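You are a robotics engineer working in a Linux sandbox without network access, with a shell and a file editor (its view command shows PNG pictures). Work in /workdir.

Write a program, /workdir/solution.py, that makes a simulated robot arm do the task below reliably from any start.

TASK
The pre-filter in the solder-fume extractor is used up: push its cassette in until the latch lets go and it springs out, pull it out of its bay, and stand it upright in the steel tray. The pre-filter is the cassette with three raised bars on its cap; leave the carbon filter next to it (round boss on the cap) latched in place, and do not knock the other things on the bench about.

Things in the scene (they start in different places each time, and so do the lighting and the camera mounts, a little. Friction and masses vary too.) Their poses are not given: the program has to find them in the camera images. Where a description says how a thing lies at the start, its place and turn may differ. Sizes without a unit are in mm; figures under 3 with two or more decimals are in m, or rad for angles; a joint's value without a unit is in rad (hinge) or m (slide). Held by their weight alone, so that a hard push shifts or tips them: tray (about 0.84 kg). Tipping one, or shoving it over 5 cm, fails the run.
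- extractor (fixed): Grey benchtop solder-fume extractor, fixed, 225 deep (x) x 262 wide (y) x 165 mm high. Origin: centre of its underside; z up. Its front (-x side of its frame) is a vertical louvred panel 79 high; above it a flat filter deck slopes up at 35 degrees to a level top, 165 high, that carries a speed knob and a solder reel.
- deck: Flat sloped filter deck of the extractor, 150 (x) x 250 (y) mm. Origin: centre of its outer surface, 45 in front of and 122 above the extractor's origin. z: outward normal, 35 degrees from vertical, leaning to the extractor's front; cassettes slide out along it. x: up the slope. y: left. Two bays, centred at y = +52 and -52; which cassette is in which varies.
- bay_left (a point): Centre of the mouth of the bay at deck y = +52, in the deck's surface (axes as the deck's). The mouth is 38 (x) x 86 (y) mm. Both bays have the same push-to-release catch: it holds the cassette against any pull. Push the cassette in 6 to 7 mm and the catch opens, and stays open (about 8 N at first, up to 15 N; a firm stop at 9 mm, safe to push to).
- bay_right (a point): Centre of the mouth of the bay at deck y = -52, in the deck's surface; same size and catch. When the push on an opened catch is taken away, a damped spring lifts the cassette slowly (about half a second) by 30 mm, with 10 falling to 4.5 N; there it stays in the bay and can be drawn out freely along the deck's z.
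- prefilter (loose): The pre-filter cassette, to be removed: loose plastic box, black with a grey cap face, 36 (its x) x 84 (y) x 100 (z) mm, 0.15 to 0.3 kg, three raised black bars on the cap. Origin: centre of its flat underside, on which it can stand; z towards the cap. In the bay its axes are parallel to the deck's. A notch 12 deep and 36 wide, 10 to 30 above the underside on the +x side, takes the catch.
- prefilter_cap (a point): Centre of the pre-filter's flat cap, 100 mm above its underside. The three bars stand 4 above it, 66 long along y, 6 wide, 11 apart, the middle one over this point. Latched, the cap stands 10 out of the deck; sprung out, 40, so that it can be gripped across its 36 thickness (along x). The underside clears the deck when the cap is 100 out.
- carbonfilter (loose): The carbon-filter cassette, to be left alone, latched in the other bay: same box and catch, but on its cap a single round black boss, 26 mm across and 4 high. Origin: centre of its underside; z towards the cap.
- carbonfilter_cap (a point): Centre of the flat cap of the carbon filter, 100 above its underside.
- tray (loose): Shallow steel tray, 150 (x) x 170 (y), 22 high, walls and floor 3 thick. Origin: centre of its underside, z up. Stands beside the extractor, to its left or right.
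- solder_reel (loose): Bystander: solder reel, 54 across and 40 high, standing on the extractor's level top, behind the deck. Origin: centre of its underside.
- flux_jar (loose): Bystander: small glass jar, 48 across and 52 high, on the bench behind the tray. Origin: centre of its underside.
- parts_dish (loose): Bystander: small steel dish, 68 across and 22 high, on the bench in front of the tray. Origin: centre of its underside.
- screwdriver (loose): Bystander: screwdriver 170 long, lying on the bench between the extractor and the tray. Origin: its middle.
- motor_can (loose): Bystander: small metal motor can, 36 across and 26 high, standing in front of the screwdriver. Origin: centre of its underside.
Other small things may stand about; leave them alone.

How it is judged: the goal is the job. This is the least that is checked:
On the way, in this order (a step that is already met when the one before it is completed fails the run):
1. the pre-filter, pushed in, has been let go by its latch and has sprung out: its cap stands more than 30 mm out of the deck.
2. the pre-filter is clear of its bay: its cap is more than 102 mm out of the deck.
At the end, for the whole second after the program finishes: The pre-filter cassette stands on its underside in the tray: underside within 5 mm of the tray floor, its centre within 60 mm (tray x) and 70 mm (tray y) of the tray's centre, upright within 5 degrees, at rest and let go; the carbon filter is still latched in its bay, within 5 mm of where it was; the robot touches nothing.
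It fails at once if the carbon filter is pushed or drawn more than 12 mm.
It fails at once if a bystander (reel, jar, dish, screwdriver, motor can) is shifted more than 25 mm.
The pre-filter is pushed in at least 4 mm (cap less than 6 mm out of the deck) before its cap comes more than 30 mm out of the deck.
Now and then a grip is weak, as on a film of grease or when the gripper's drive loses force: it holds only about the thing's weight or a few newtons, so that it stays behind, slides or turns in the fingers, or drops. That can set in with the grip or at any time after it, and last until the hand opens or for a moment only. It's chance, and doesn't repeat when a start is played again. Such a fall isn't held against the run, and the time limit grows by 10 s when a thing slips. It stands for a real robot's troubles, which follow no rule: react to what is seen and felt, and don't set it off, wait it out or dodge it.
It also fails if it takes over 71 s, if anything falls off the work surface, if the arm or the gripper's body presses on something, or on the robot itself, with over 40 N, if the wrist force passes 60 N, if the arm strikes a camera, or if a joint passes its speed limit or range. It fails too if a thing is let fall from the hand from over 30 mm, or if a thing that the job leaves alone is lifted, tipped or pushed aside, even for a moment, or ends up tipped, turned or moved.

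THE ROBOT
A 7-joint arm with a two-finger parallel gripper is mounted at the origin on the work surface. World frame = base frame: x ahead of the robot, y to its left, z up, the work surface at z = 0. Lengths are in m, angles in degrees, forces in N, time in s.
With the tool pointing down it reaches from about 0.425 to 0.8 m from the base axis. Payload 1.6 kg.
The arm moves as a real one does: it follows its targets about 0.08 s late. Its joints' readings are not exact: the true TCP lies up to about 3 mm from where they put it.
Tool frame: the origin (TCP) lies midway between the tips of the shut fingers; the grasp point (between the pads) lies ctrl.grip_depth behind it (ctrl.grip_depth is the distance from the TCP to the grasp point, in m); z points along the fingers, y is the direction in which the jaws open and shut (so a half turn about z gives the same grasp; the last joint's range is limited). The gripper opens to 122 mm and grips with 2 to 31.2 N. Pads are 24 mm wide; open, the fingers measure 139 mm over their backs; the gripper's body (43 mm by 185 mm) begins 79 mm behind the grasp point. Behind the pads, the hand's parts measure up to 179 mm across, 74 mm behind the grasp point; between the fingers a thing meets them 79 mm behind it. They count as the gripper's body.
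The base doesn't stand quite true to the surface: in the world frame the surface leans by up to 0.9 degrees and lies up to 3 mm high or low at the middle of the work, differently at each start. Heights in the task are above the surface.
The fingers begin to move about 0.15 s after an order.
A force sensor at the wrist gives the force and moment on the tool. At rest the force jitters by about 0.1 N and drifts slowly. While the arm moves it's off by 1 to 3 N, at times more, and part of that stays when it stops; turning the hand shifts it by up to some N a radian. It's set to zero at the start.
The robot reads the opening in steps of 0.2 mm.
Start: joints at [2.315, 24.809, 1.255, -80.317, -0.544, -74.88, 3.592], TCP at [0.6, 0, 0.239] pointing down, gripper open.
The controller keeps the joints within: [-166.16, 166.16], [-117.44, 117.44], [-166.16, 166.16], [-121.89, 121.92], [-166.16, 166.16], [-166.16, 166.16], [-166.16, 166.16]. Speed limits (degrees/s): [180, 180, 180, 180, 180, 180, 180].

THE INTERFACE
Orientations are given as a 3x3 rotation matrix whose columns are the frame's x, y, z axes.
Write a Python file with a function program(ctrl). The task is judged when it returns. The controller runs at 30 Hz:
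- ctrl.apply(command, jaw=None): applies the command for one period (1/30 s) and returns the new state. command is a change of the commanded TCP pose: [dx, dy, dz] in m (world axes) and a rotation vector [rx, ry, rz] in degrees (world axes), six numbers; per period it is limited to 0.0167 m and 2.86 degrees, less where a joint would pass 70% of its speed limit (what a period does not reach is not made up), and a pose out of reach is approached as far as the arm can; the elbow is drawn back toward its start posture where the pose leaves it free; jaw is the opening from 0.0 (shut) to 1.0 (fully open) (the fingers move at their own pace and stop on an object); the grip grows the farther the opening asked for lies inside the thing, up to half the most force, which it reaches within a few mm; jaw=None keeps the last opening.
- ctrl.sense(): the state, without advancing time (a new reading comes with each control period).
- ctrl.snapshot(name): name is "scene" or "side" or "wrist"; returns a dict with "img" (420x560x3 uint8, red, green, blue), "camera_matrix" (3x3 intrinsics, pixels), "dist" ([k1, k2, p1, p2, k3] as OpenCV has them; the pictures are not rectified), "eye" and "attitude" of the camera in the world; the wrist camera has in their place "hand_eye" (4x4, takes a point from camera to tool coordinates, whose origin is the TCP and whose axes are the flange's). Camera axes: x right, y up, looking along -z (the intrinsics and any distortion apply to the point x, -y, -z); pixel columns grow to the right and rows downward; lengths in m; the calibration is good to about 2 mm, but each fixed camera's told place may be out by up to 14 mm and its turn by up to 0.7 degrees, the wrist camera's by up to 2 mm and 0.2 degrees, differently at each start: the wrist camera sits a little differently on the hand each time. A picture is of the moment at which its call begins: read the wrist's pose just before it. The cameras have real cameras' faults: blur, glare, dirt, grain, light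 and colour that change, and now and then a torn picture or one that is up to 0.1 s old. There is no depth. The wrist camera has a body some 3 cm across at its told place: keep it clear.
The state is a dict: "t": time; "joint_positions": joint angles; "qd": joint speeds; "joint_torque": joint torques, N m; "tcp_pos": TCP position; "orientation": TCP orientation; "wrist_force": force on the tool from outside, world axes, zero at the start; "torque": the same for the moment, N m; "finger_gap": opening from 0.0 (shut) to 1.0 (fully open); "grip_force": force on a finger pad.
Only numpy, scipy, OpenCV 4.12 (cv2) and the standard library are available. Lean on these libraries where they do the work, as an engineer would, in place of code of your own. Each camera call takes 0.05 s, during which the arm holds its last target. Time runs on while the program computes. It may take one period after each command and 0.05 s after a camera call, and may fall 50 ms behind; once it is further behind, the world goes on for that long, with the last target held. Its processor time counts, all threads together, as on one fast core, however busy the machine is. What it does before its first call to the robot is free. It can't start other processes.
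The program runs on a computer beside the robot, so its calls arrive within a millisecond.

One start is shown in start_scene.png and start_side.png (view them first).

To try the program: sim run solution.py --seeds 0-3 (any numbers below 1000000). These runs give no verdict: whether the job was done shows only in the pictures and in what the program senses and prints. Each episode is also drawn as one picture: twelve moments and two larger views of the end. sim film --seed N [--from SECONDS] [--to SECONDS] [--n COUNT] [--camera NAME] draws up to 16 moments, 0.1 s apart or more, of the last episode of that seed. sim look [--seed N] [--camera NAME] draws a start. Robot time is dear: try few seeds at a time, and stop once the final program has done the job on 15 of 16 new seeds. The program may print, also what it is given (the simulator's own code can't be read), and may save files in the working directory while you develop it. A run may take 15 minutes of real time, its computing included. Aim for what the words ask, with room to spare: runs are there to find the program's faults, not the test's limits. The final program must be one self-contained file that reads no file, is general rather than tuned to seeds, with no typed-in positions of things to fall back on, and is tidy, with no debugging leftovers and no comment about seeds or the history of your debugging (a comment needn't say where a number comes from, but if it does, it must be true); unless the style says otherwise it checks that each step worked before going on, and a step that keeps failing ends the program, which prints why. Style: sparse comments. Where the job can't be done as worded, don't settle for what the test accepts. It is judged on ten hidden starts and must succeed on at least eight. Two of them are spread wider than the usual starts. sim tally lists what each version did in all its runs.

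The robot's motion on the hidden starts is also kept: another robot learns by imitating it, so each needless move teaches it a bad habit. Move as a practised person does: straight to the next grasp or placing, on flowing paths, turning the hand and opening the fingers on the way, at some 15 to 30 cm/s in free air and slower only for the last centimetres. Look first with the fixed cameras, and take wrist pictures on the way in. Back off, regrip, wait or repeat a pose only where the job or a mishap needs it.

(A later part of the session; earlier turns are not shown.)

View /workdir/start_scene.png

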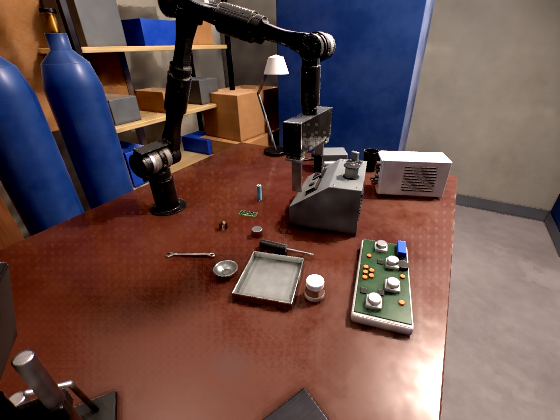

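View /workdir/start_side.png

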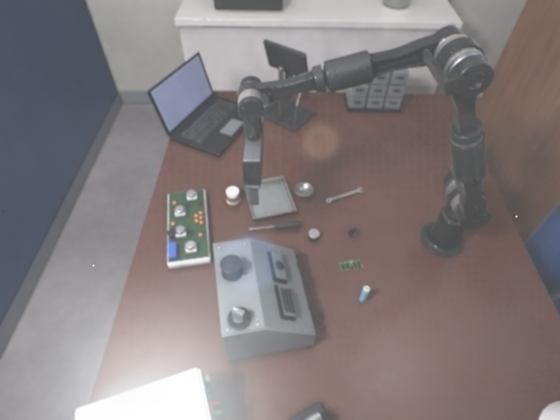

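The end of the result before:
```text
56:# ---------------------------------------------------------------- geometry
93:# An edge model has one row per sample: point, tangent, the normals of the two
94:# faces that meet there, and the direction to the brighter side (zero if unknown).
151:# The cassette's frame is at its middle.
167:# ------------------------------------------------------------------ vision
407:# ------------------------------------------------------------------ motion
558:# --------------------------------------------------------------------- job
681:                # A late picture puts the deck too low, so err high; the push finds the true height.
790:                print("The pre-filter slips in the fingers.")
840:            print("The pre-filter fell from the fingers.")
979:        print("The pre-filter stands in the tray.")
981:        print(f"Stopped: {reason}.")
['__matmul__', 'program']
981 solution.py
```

```bash
cd /workdir && md5sum solution.py && sim run solution.py --seeds 100-103
```

```text
802c79e448701261eeb6f1f47c5474ec  solution.py
seed 100: ran (11.15 s, 0.33 s of it while the program computed)
  peaks (forces smoothed over 0.04 s; joint_speed as a share of its limit): {'wrist_N': 21.3, 'joint_speed': 0.36}
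  printed:
    The pre-filter stands in the tray.
seed 101: ran (11.02 s, 0.3 s of it while the program computed)
  peaks (forces smoothed over 0.04 s; joint_speed as a share of its limit): {'wrist_N': 22.23, 'joint_speed': 0.55}
  printed:
    The pre-filter stands in the tray.
seed 102: ran (11.13 s, 0.35 s of it while the program computed)
  peaks (forces smoothed over 0.04 s; joint_speed as a share of its limit): {'wrist_N': 19.96, 'joint_speed': 0.33}
  printed:
    The pre-filter stands in the tray.
seed 103: ran (11.21 s, 0.31 s of it while the program computed)
  peaks (forces smoothed over 0.04 s; joint_speed as a share of its limit): {'wrist_N': 23.22, 'joint_speed': 0.52}
  printed:
    The pre-filter stands in the tray.
seed 100 drawn, picture: /workdir/pics/film_81_100.png
seed 101 drawn, picture: /workdir/pics/film_81_101.png
seed 102 drawn, picture: /workdir/pics/film_81_102.png
seed 103 drawn, picture: /workdir/pics/film_81_103.png
4 run
```

View /workdir/pics/film_81_100.png

View /workdir/pics/film_81_101.png

View /workdir/pics/film_81_102.png

View /workdir/pics/film_81_103.png

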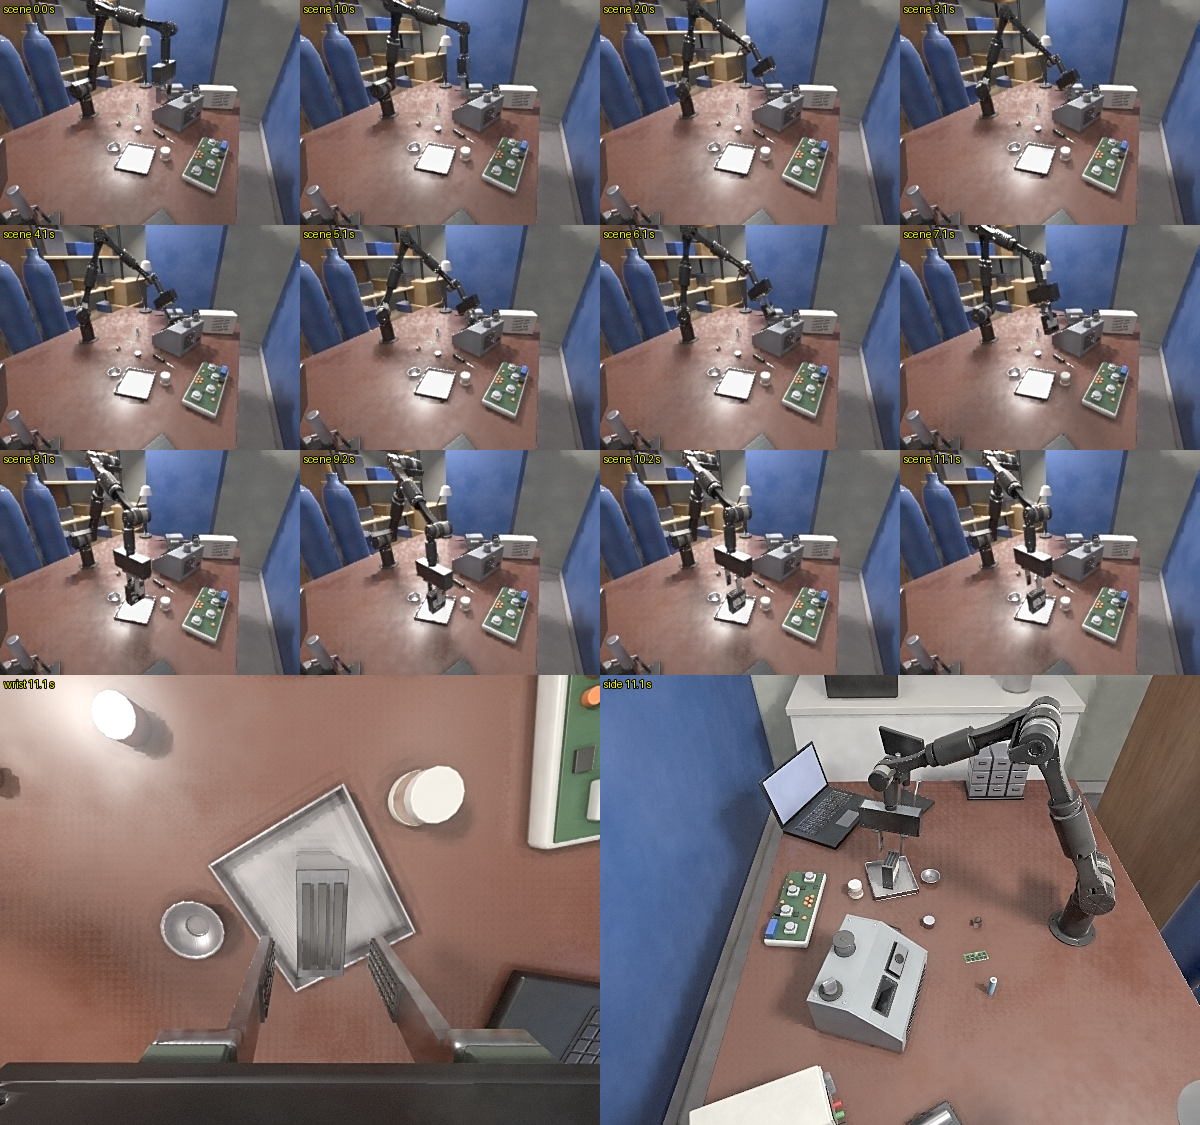

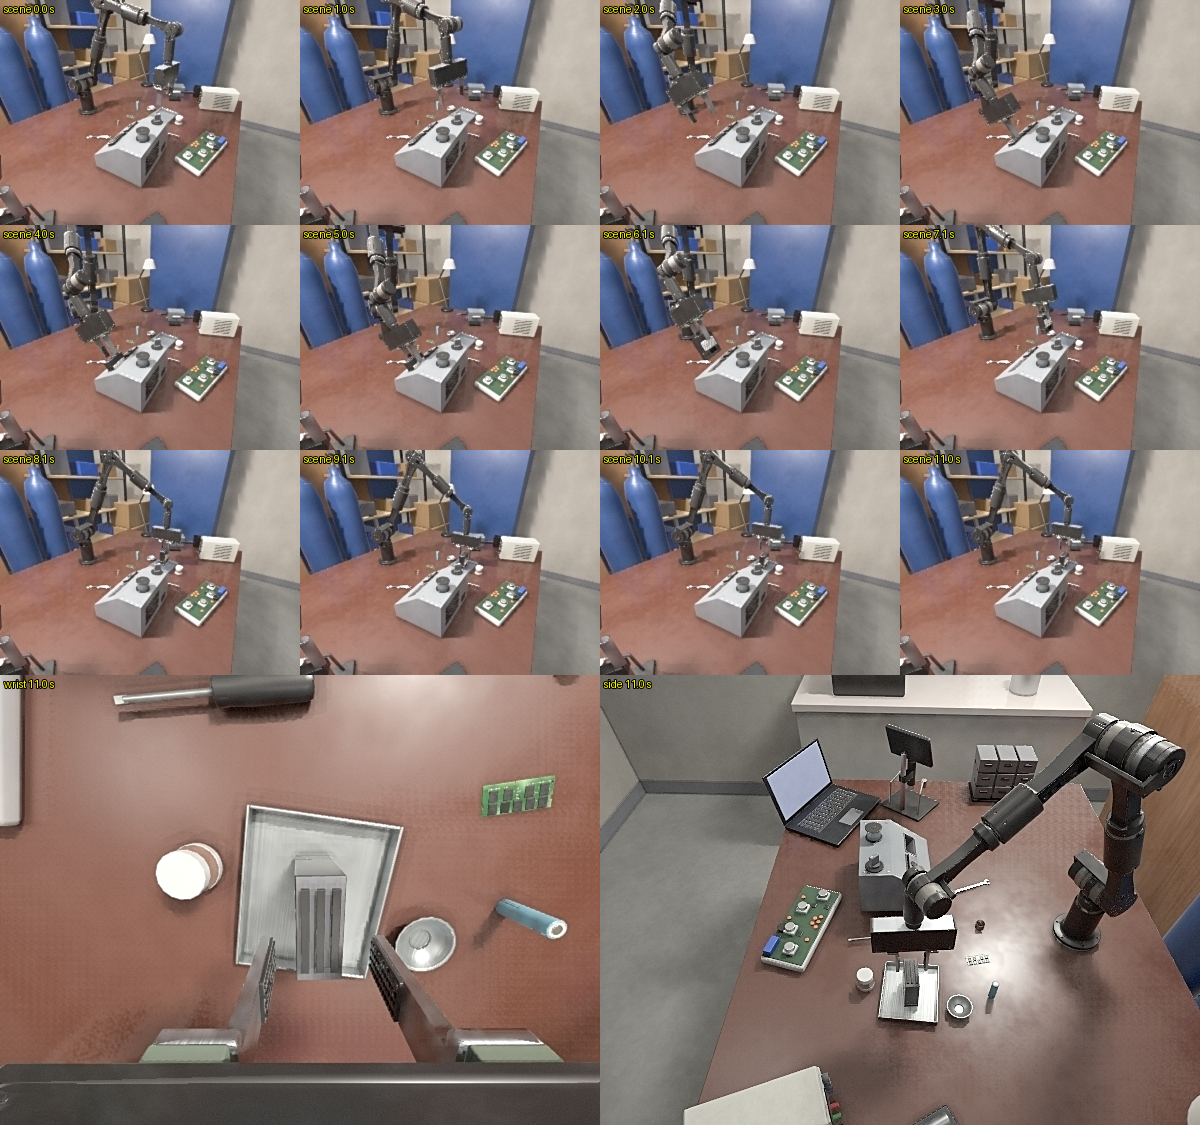

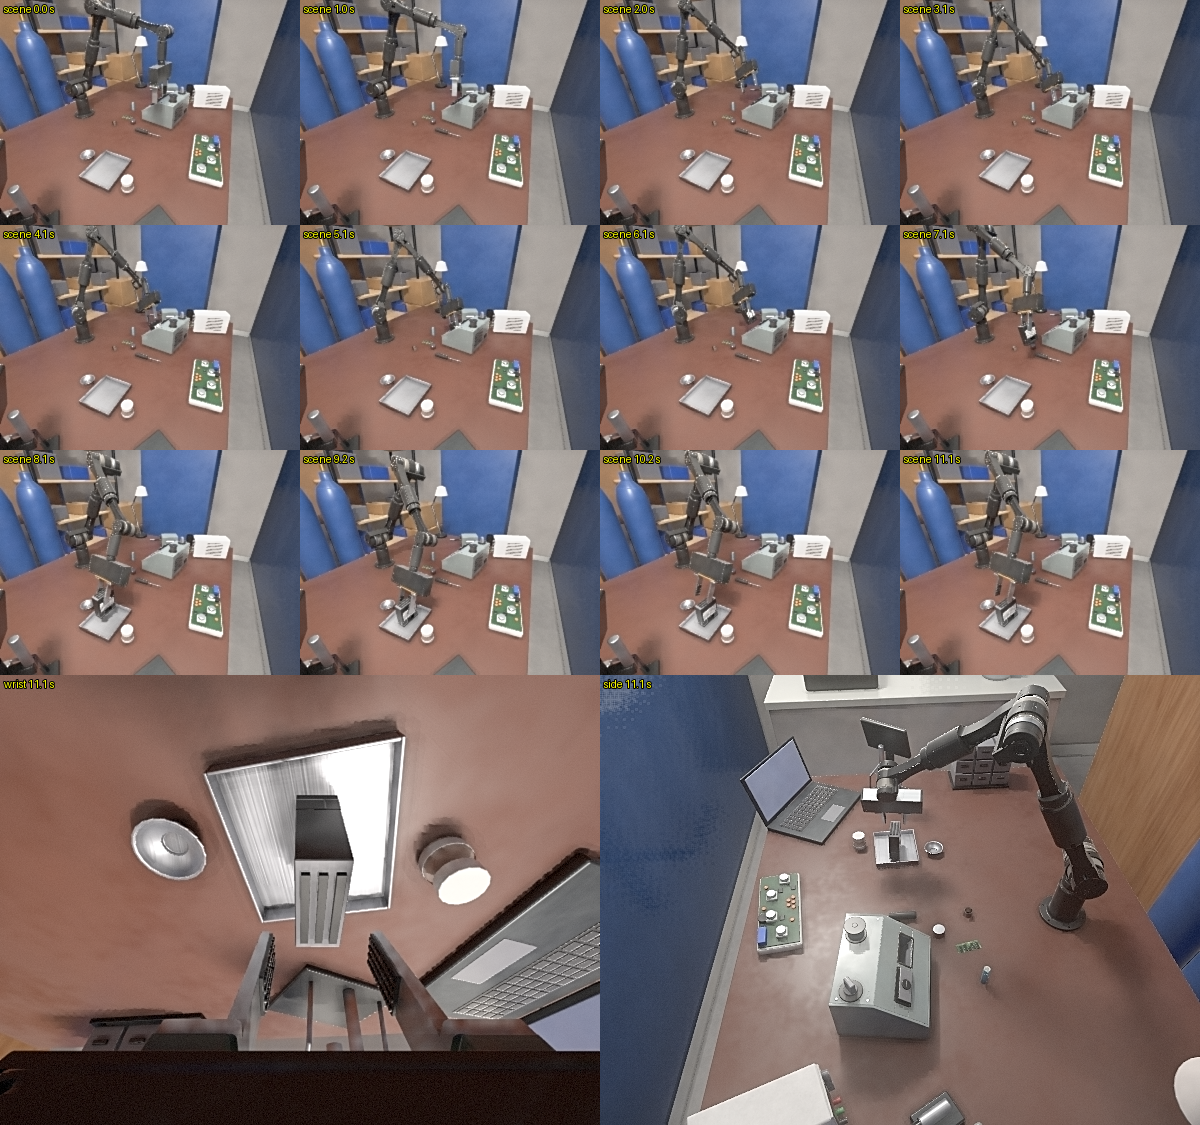

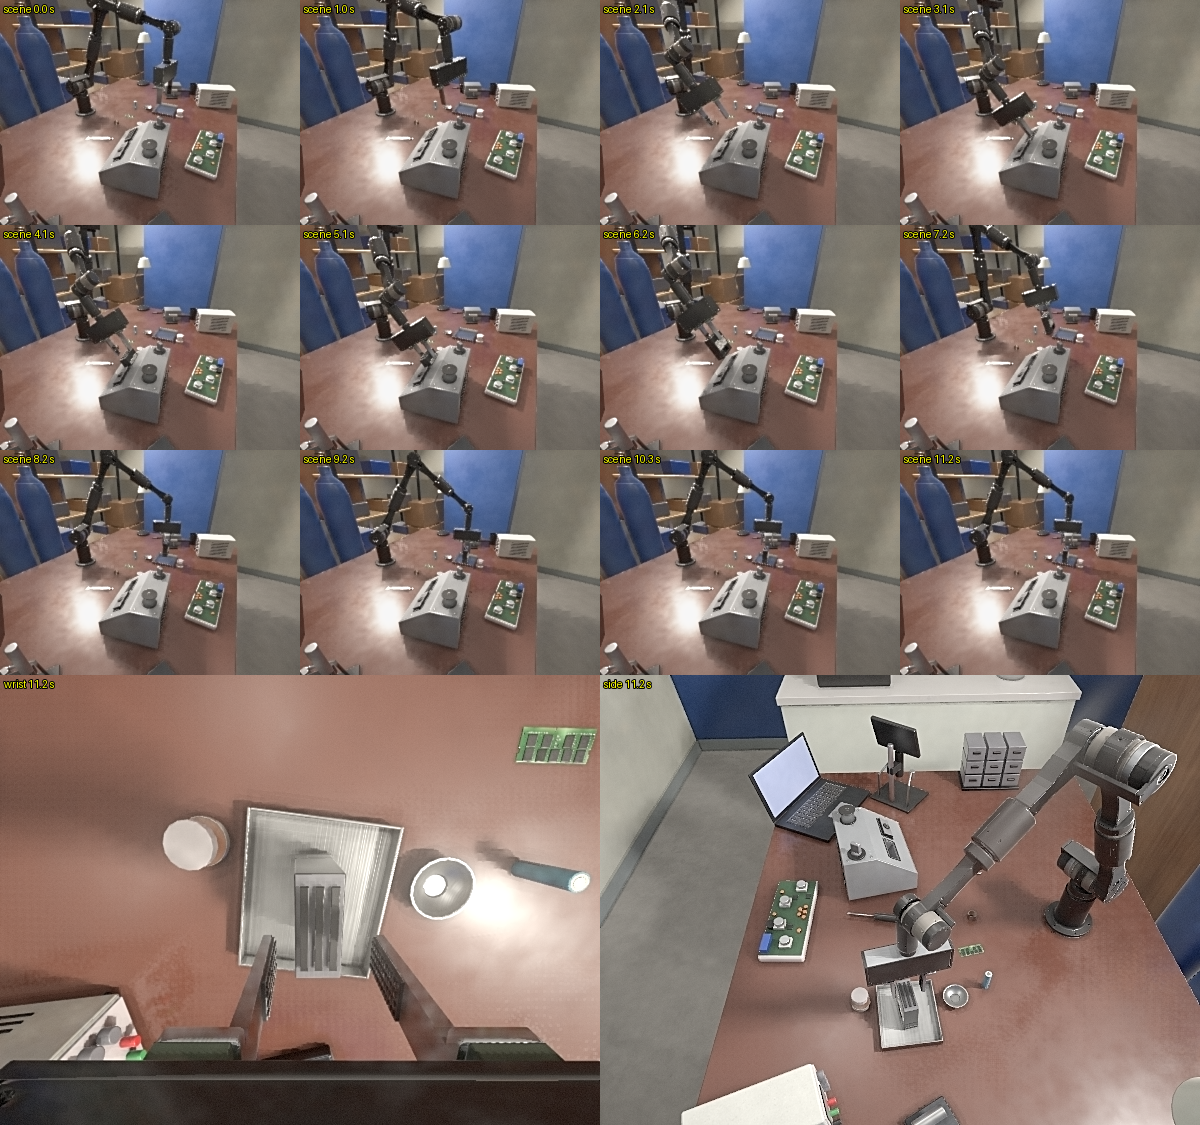

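```bash
cd /workdir && sim run solution.py --seeds 104-107
```

```text
seed 104: ran (11.21 s, 0.42 s of it while the program computed)
  peaks (forces smoothed over 0.04 s; joint_speed as a share of its limit): {'wrist_N': 23.1, 'joint_speed': 0.37}
  printed:
    The pre-filter stands in the tray.
seed 105: ran (10.67 s, 0.28 s of it while the program computed)
  peaks (forces smoothed over 0.04 s; joint_speed as a share of its limit): {'wrist_N': 21.75, 'joint_speed': 0.36}
  printed:
    The pre-filter stands in the tray.
seed 106: ran (11.42 s, 0.44 s of it while the program computed)
  peaks (forces smoothed over 0.04 s; joint_speed as a share of its limit): {'wrist_N': 23.57, 'joint_speed': 0.55}
  printed:
    The pre-filter stands in the tray.
seed 107: ran (11.42 s, 0.41 s of it while the program computed)
  peaks (forces smoothed over 0.04 s; joint_speed as a share of its limit): {'wrist_N': 20.75, 'joint_speed': 0.35}
  printed:
    The pre-filter stands in the tray.
seed 104 drawn, picture: /workdir/pics/film_85_104.png
seed 105 drawn, picture: /workdir/pics/film_85_105.png
seed 106 drawn, picture: /workdir/pics/film_85_106.png
seed 107 drawn, picture: /workdir/pics/film_85_107.png
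4 run
```

View /workdir/pics/film_85_104.png

View /workdir/pics/film_85_105.png

View /workdir/pics/film_85_106.png

View /workdir/pics/film_85_107.png

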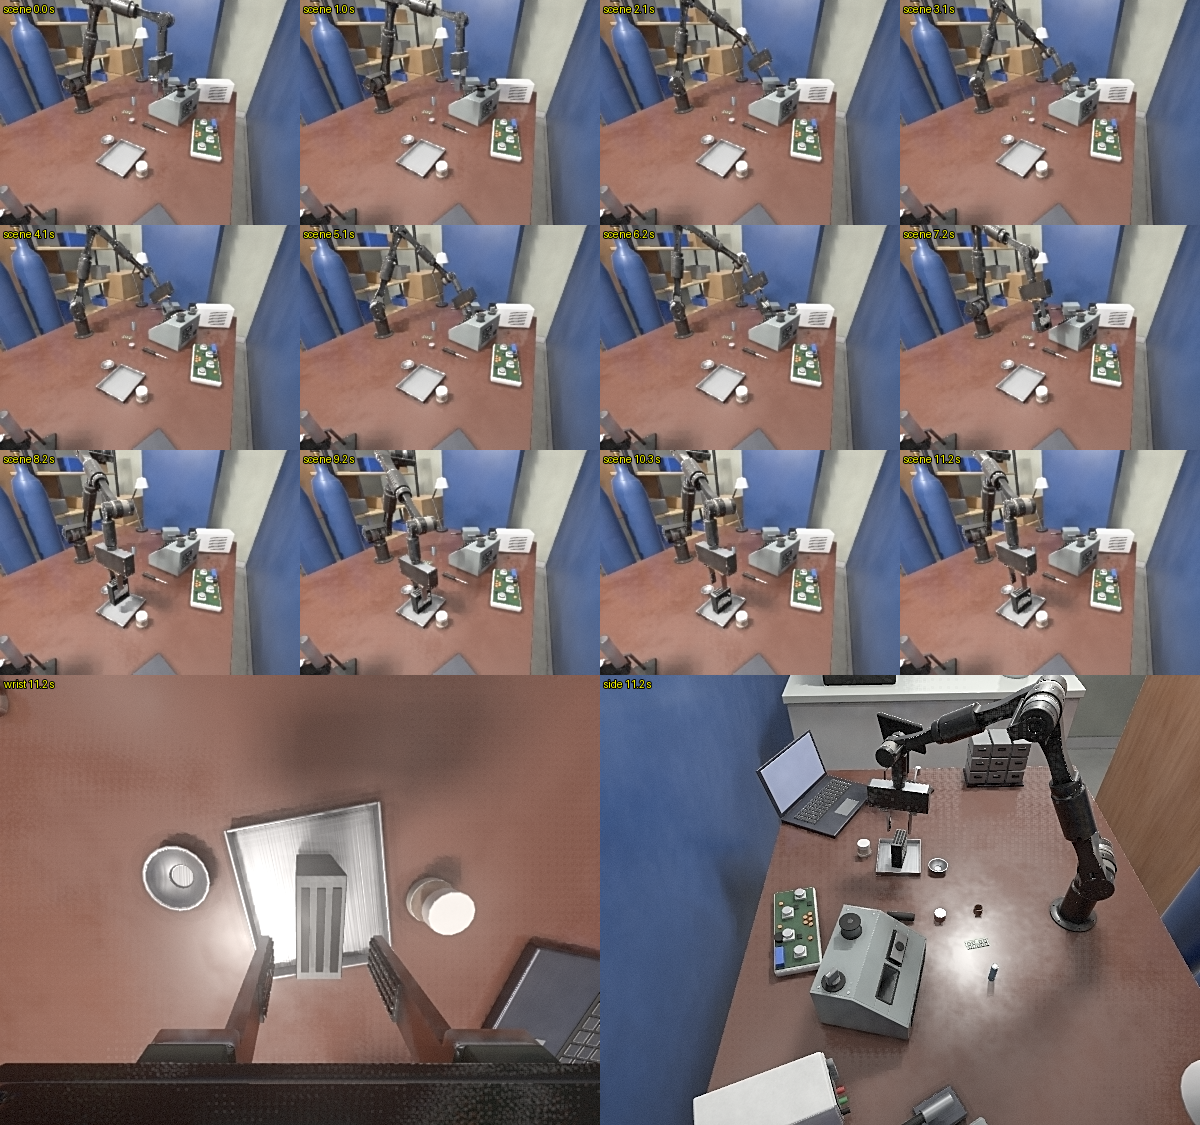

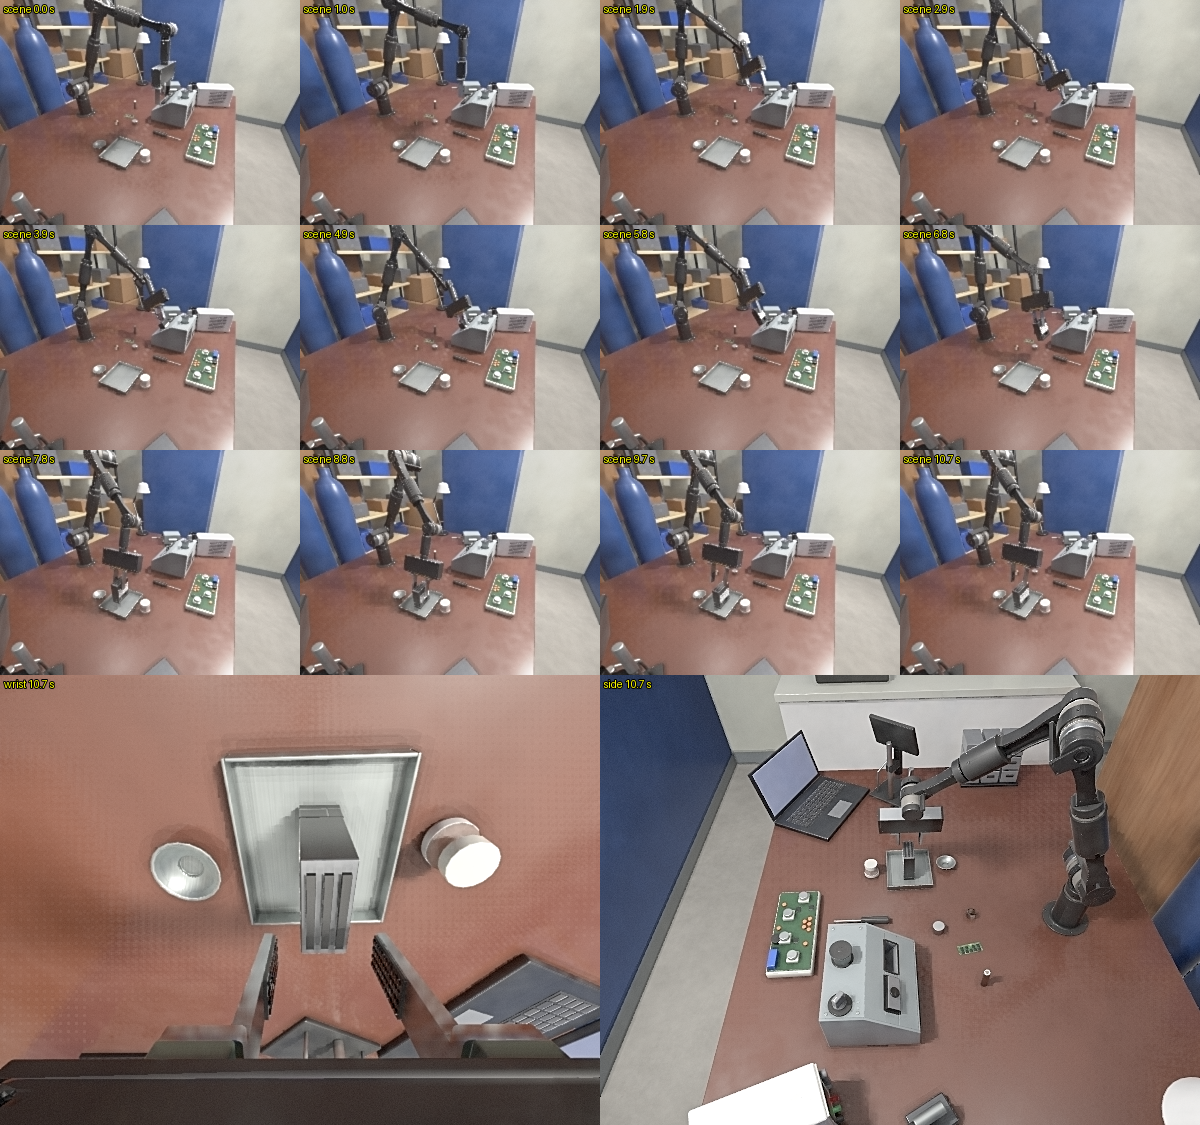

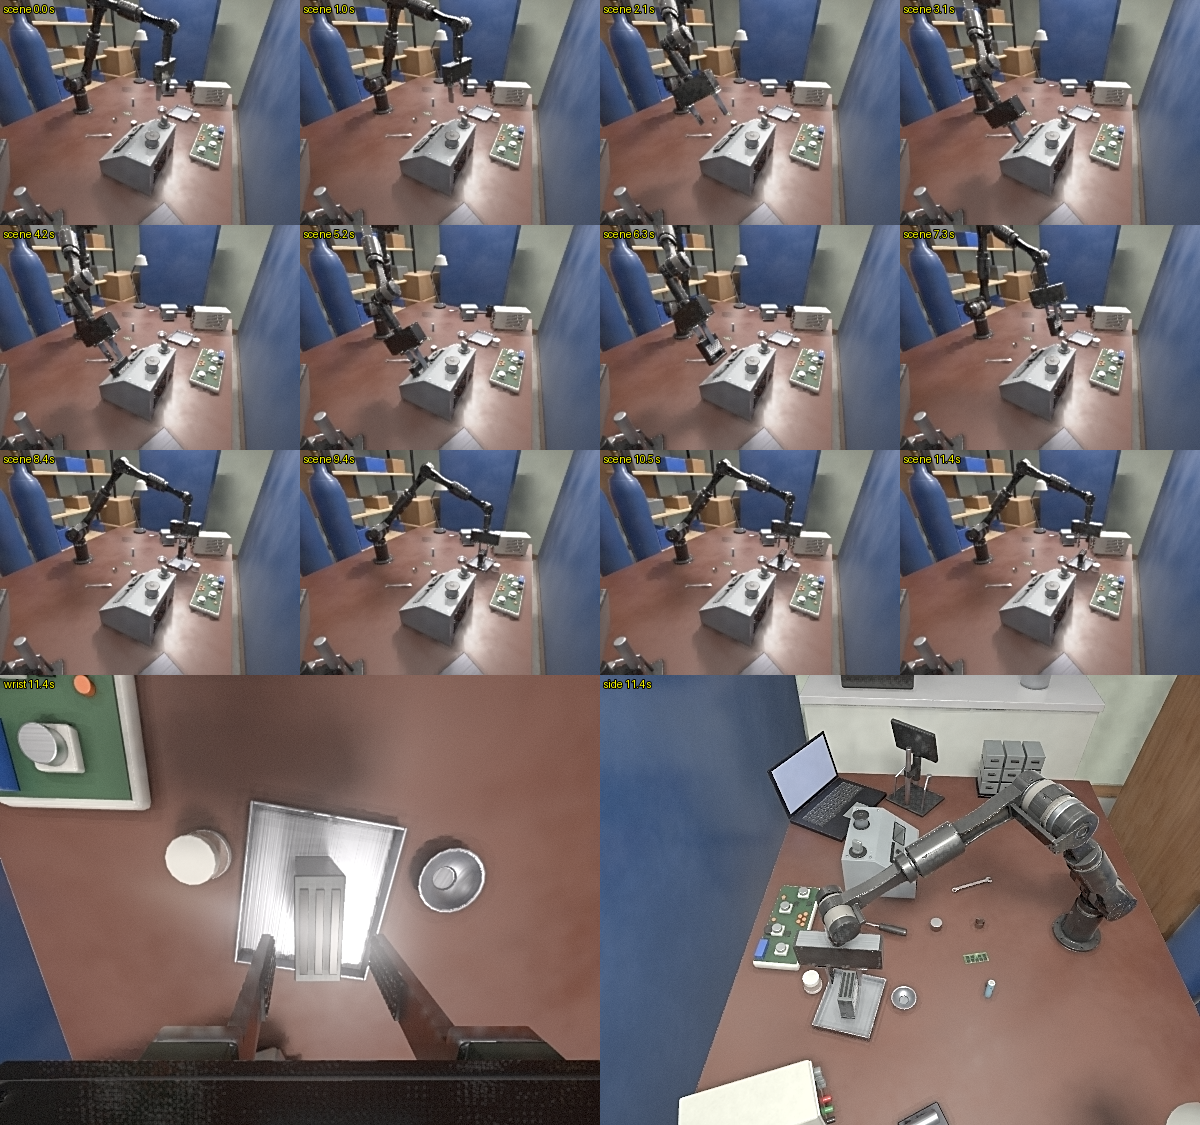

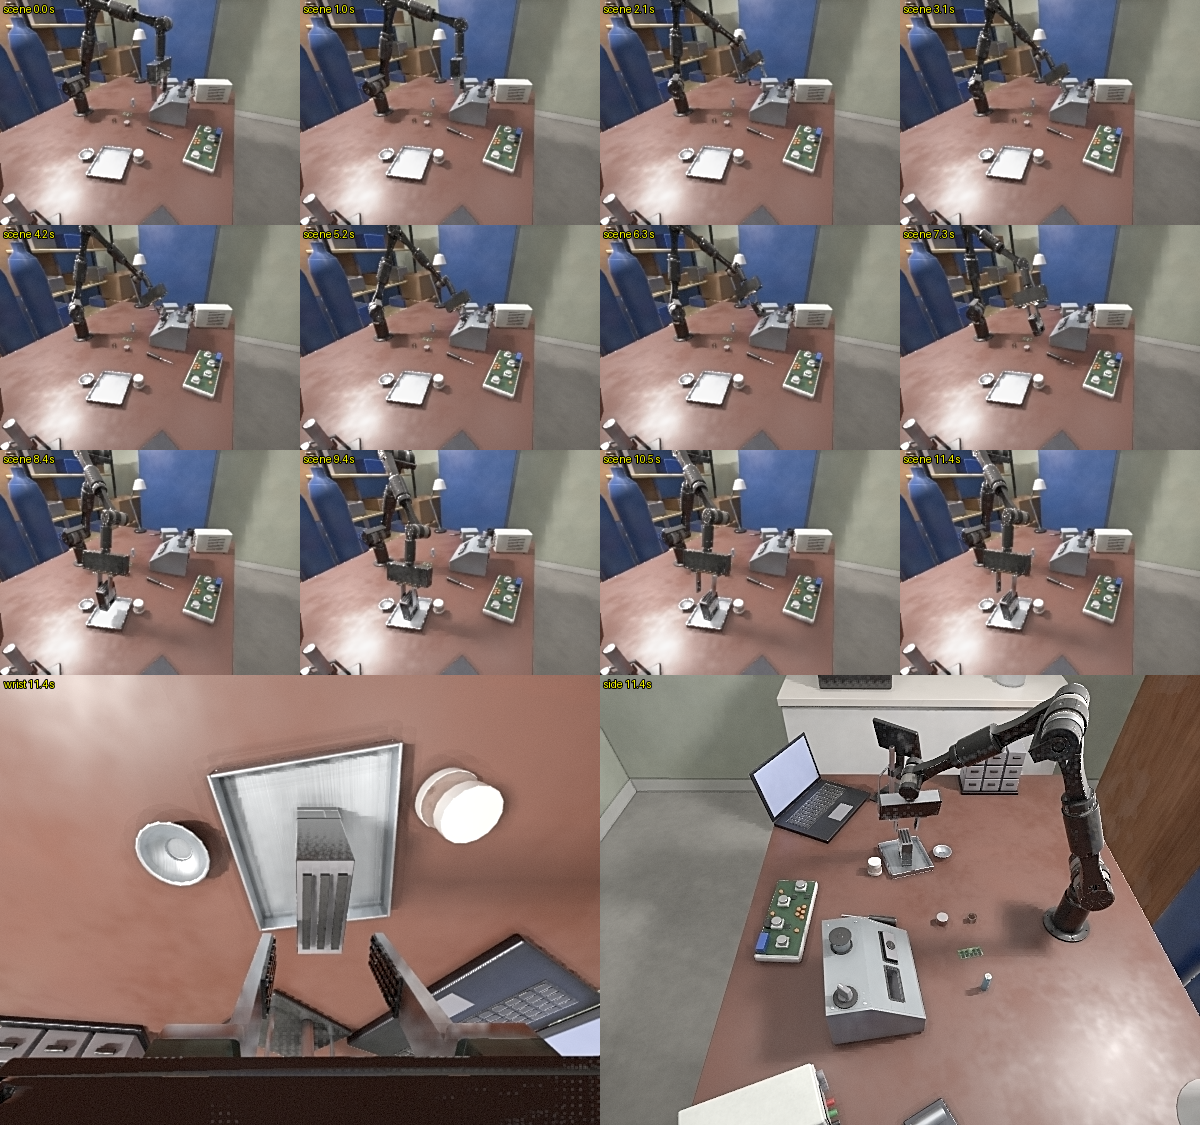

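```bash
cd /workdir && sim run solution.py --seeds 108-111
```

```text
seed 108: ran (11.3 s, 0.28 s of it while the program computed)
  peaks (forces smoothed over 0.04 s; joint_speed as a share of its limit): {'wrist_N': 26.64, 'joint_speed': 0.41}
  printed:
    The pre-filter stands in the tray.
seed 109: ran (10.52 s, 0.37 s of it while the program computed)
  peaks (forces smoothed over 0.04 s; joint_speed as a share of its limit): {'wrist_N': 27.73, 'joint_speed': 0.55}
  printed:
    The pre-filter stands in the tray.
seed 110: ran (10.97 s, 0.29 s of it while the program computed)
  peaks (forces smoothed over 0.04 s; joint_speed as a share of its limit): {'wrist_N': 21.78, 'joint_speed': 0.47}
  printed:
    The pre-filter stands in the tray.
seed 111: ran (11.04 s, 0.42 s of it while the program computed)
  peaks (forces smoothed over 0.04 s; joint_speed as a share of its limit): {'wrist_N': 19.19, 'joint_speed': 0.31}
  printed:
    The pre-filter stands in the tray.
seed 108 drawn, picture: /workdir/pics/film_89_108.png
seed 109 drawn, picture: /workdir/pics/film_89_109.png
seed 110 drawn, picture: /workdir/pics/film_89_110.png
seed 111 drawn, picture: /workdir/pics/film_89_111.png
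4 run
```

View /workdir/pics/film_89_108.png

View /workdir/pics/film_89_109.png

View /workdir/pics/film_89_110.png

View /workdir/pics/film_89_111.png

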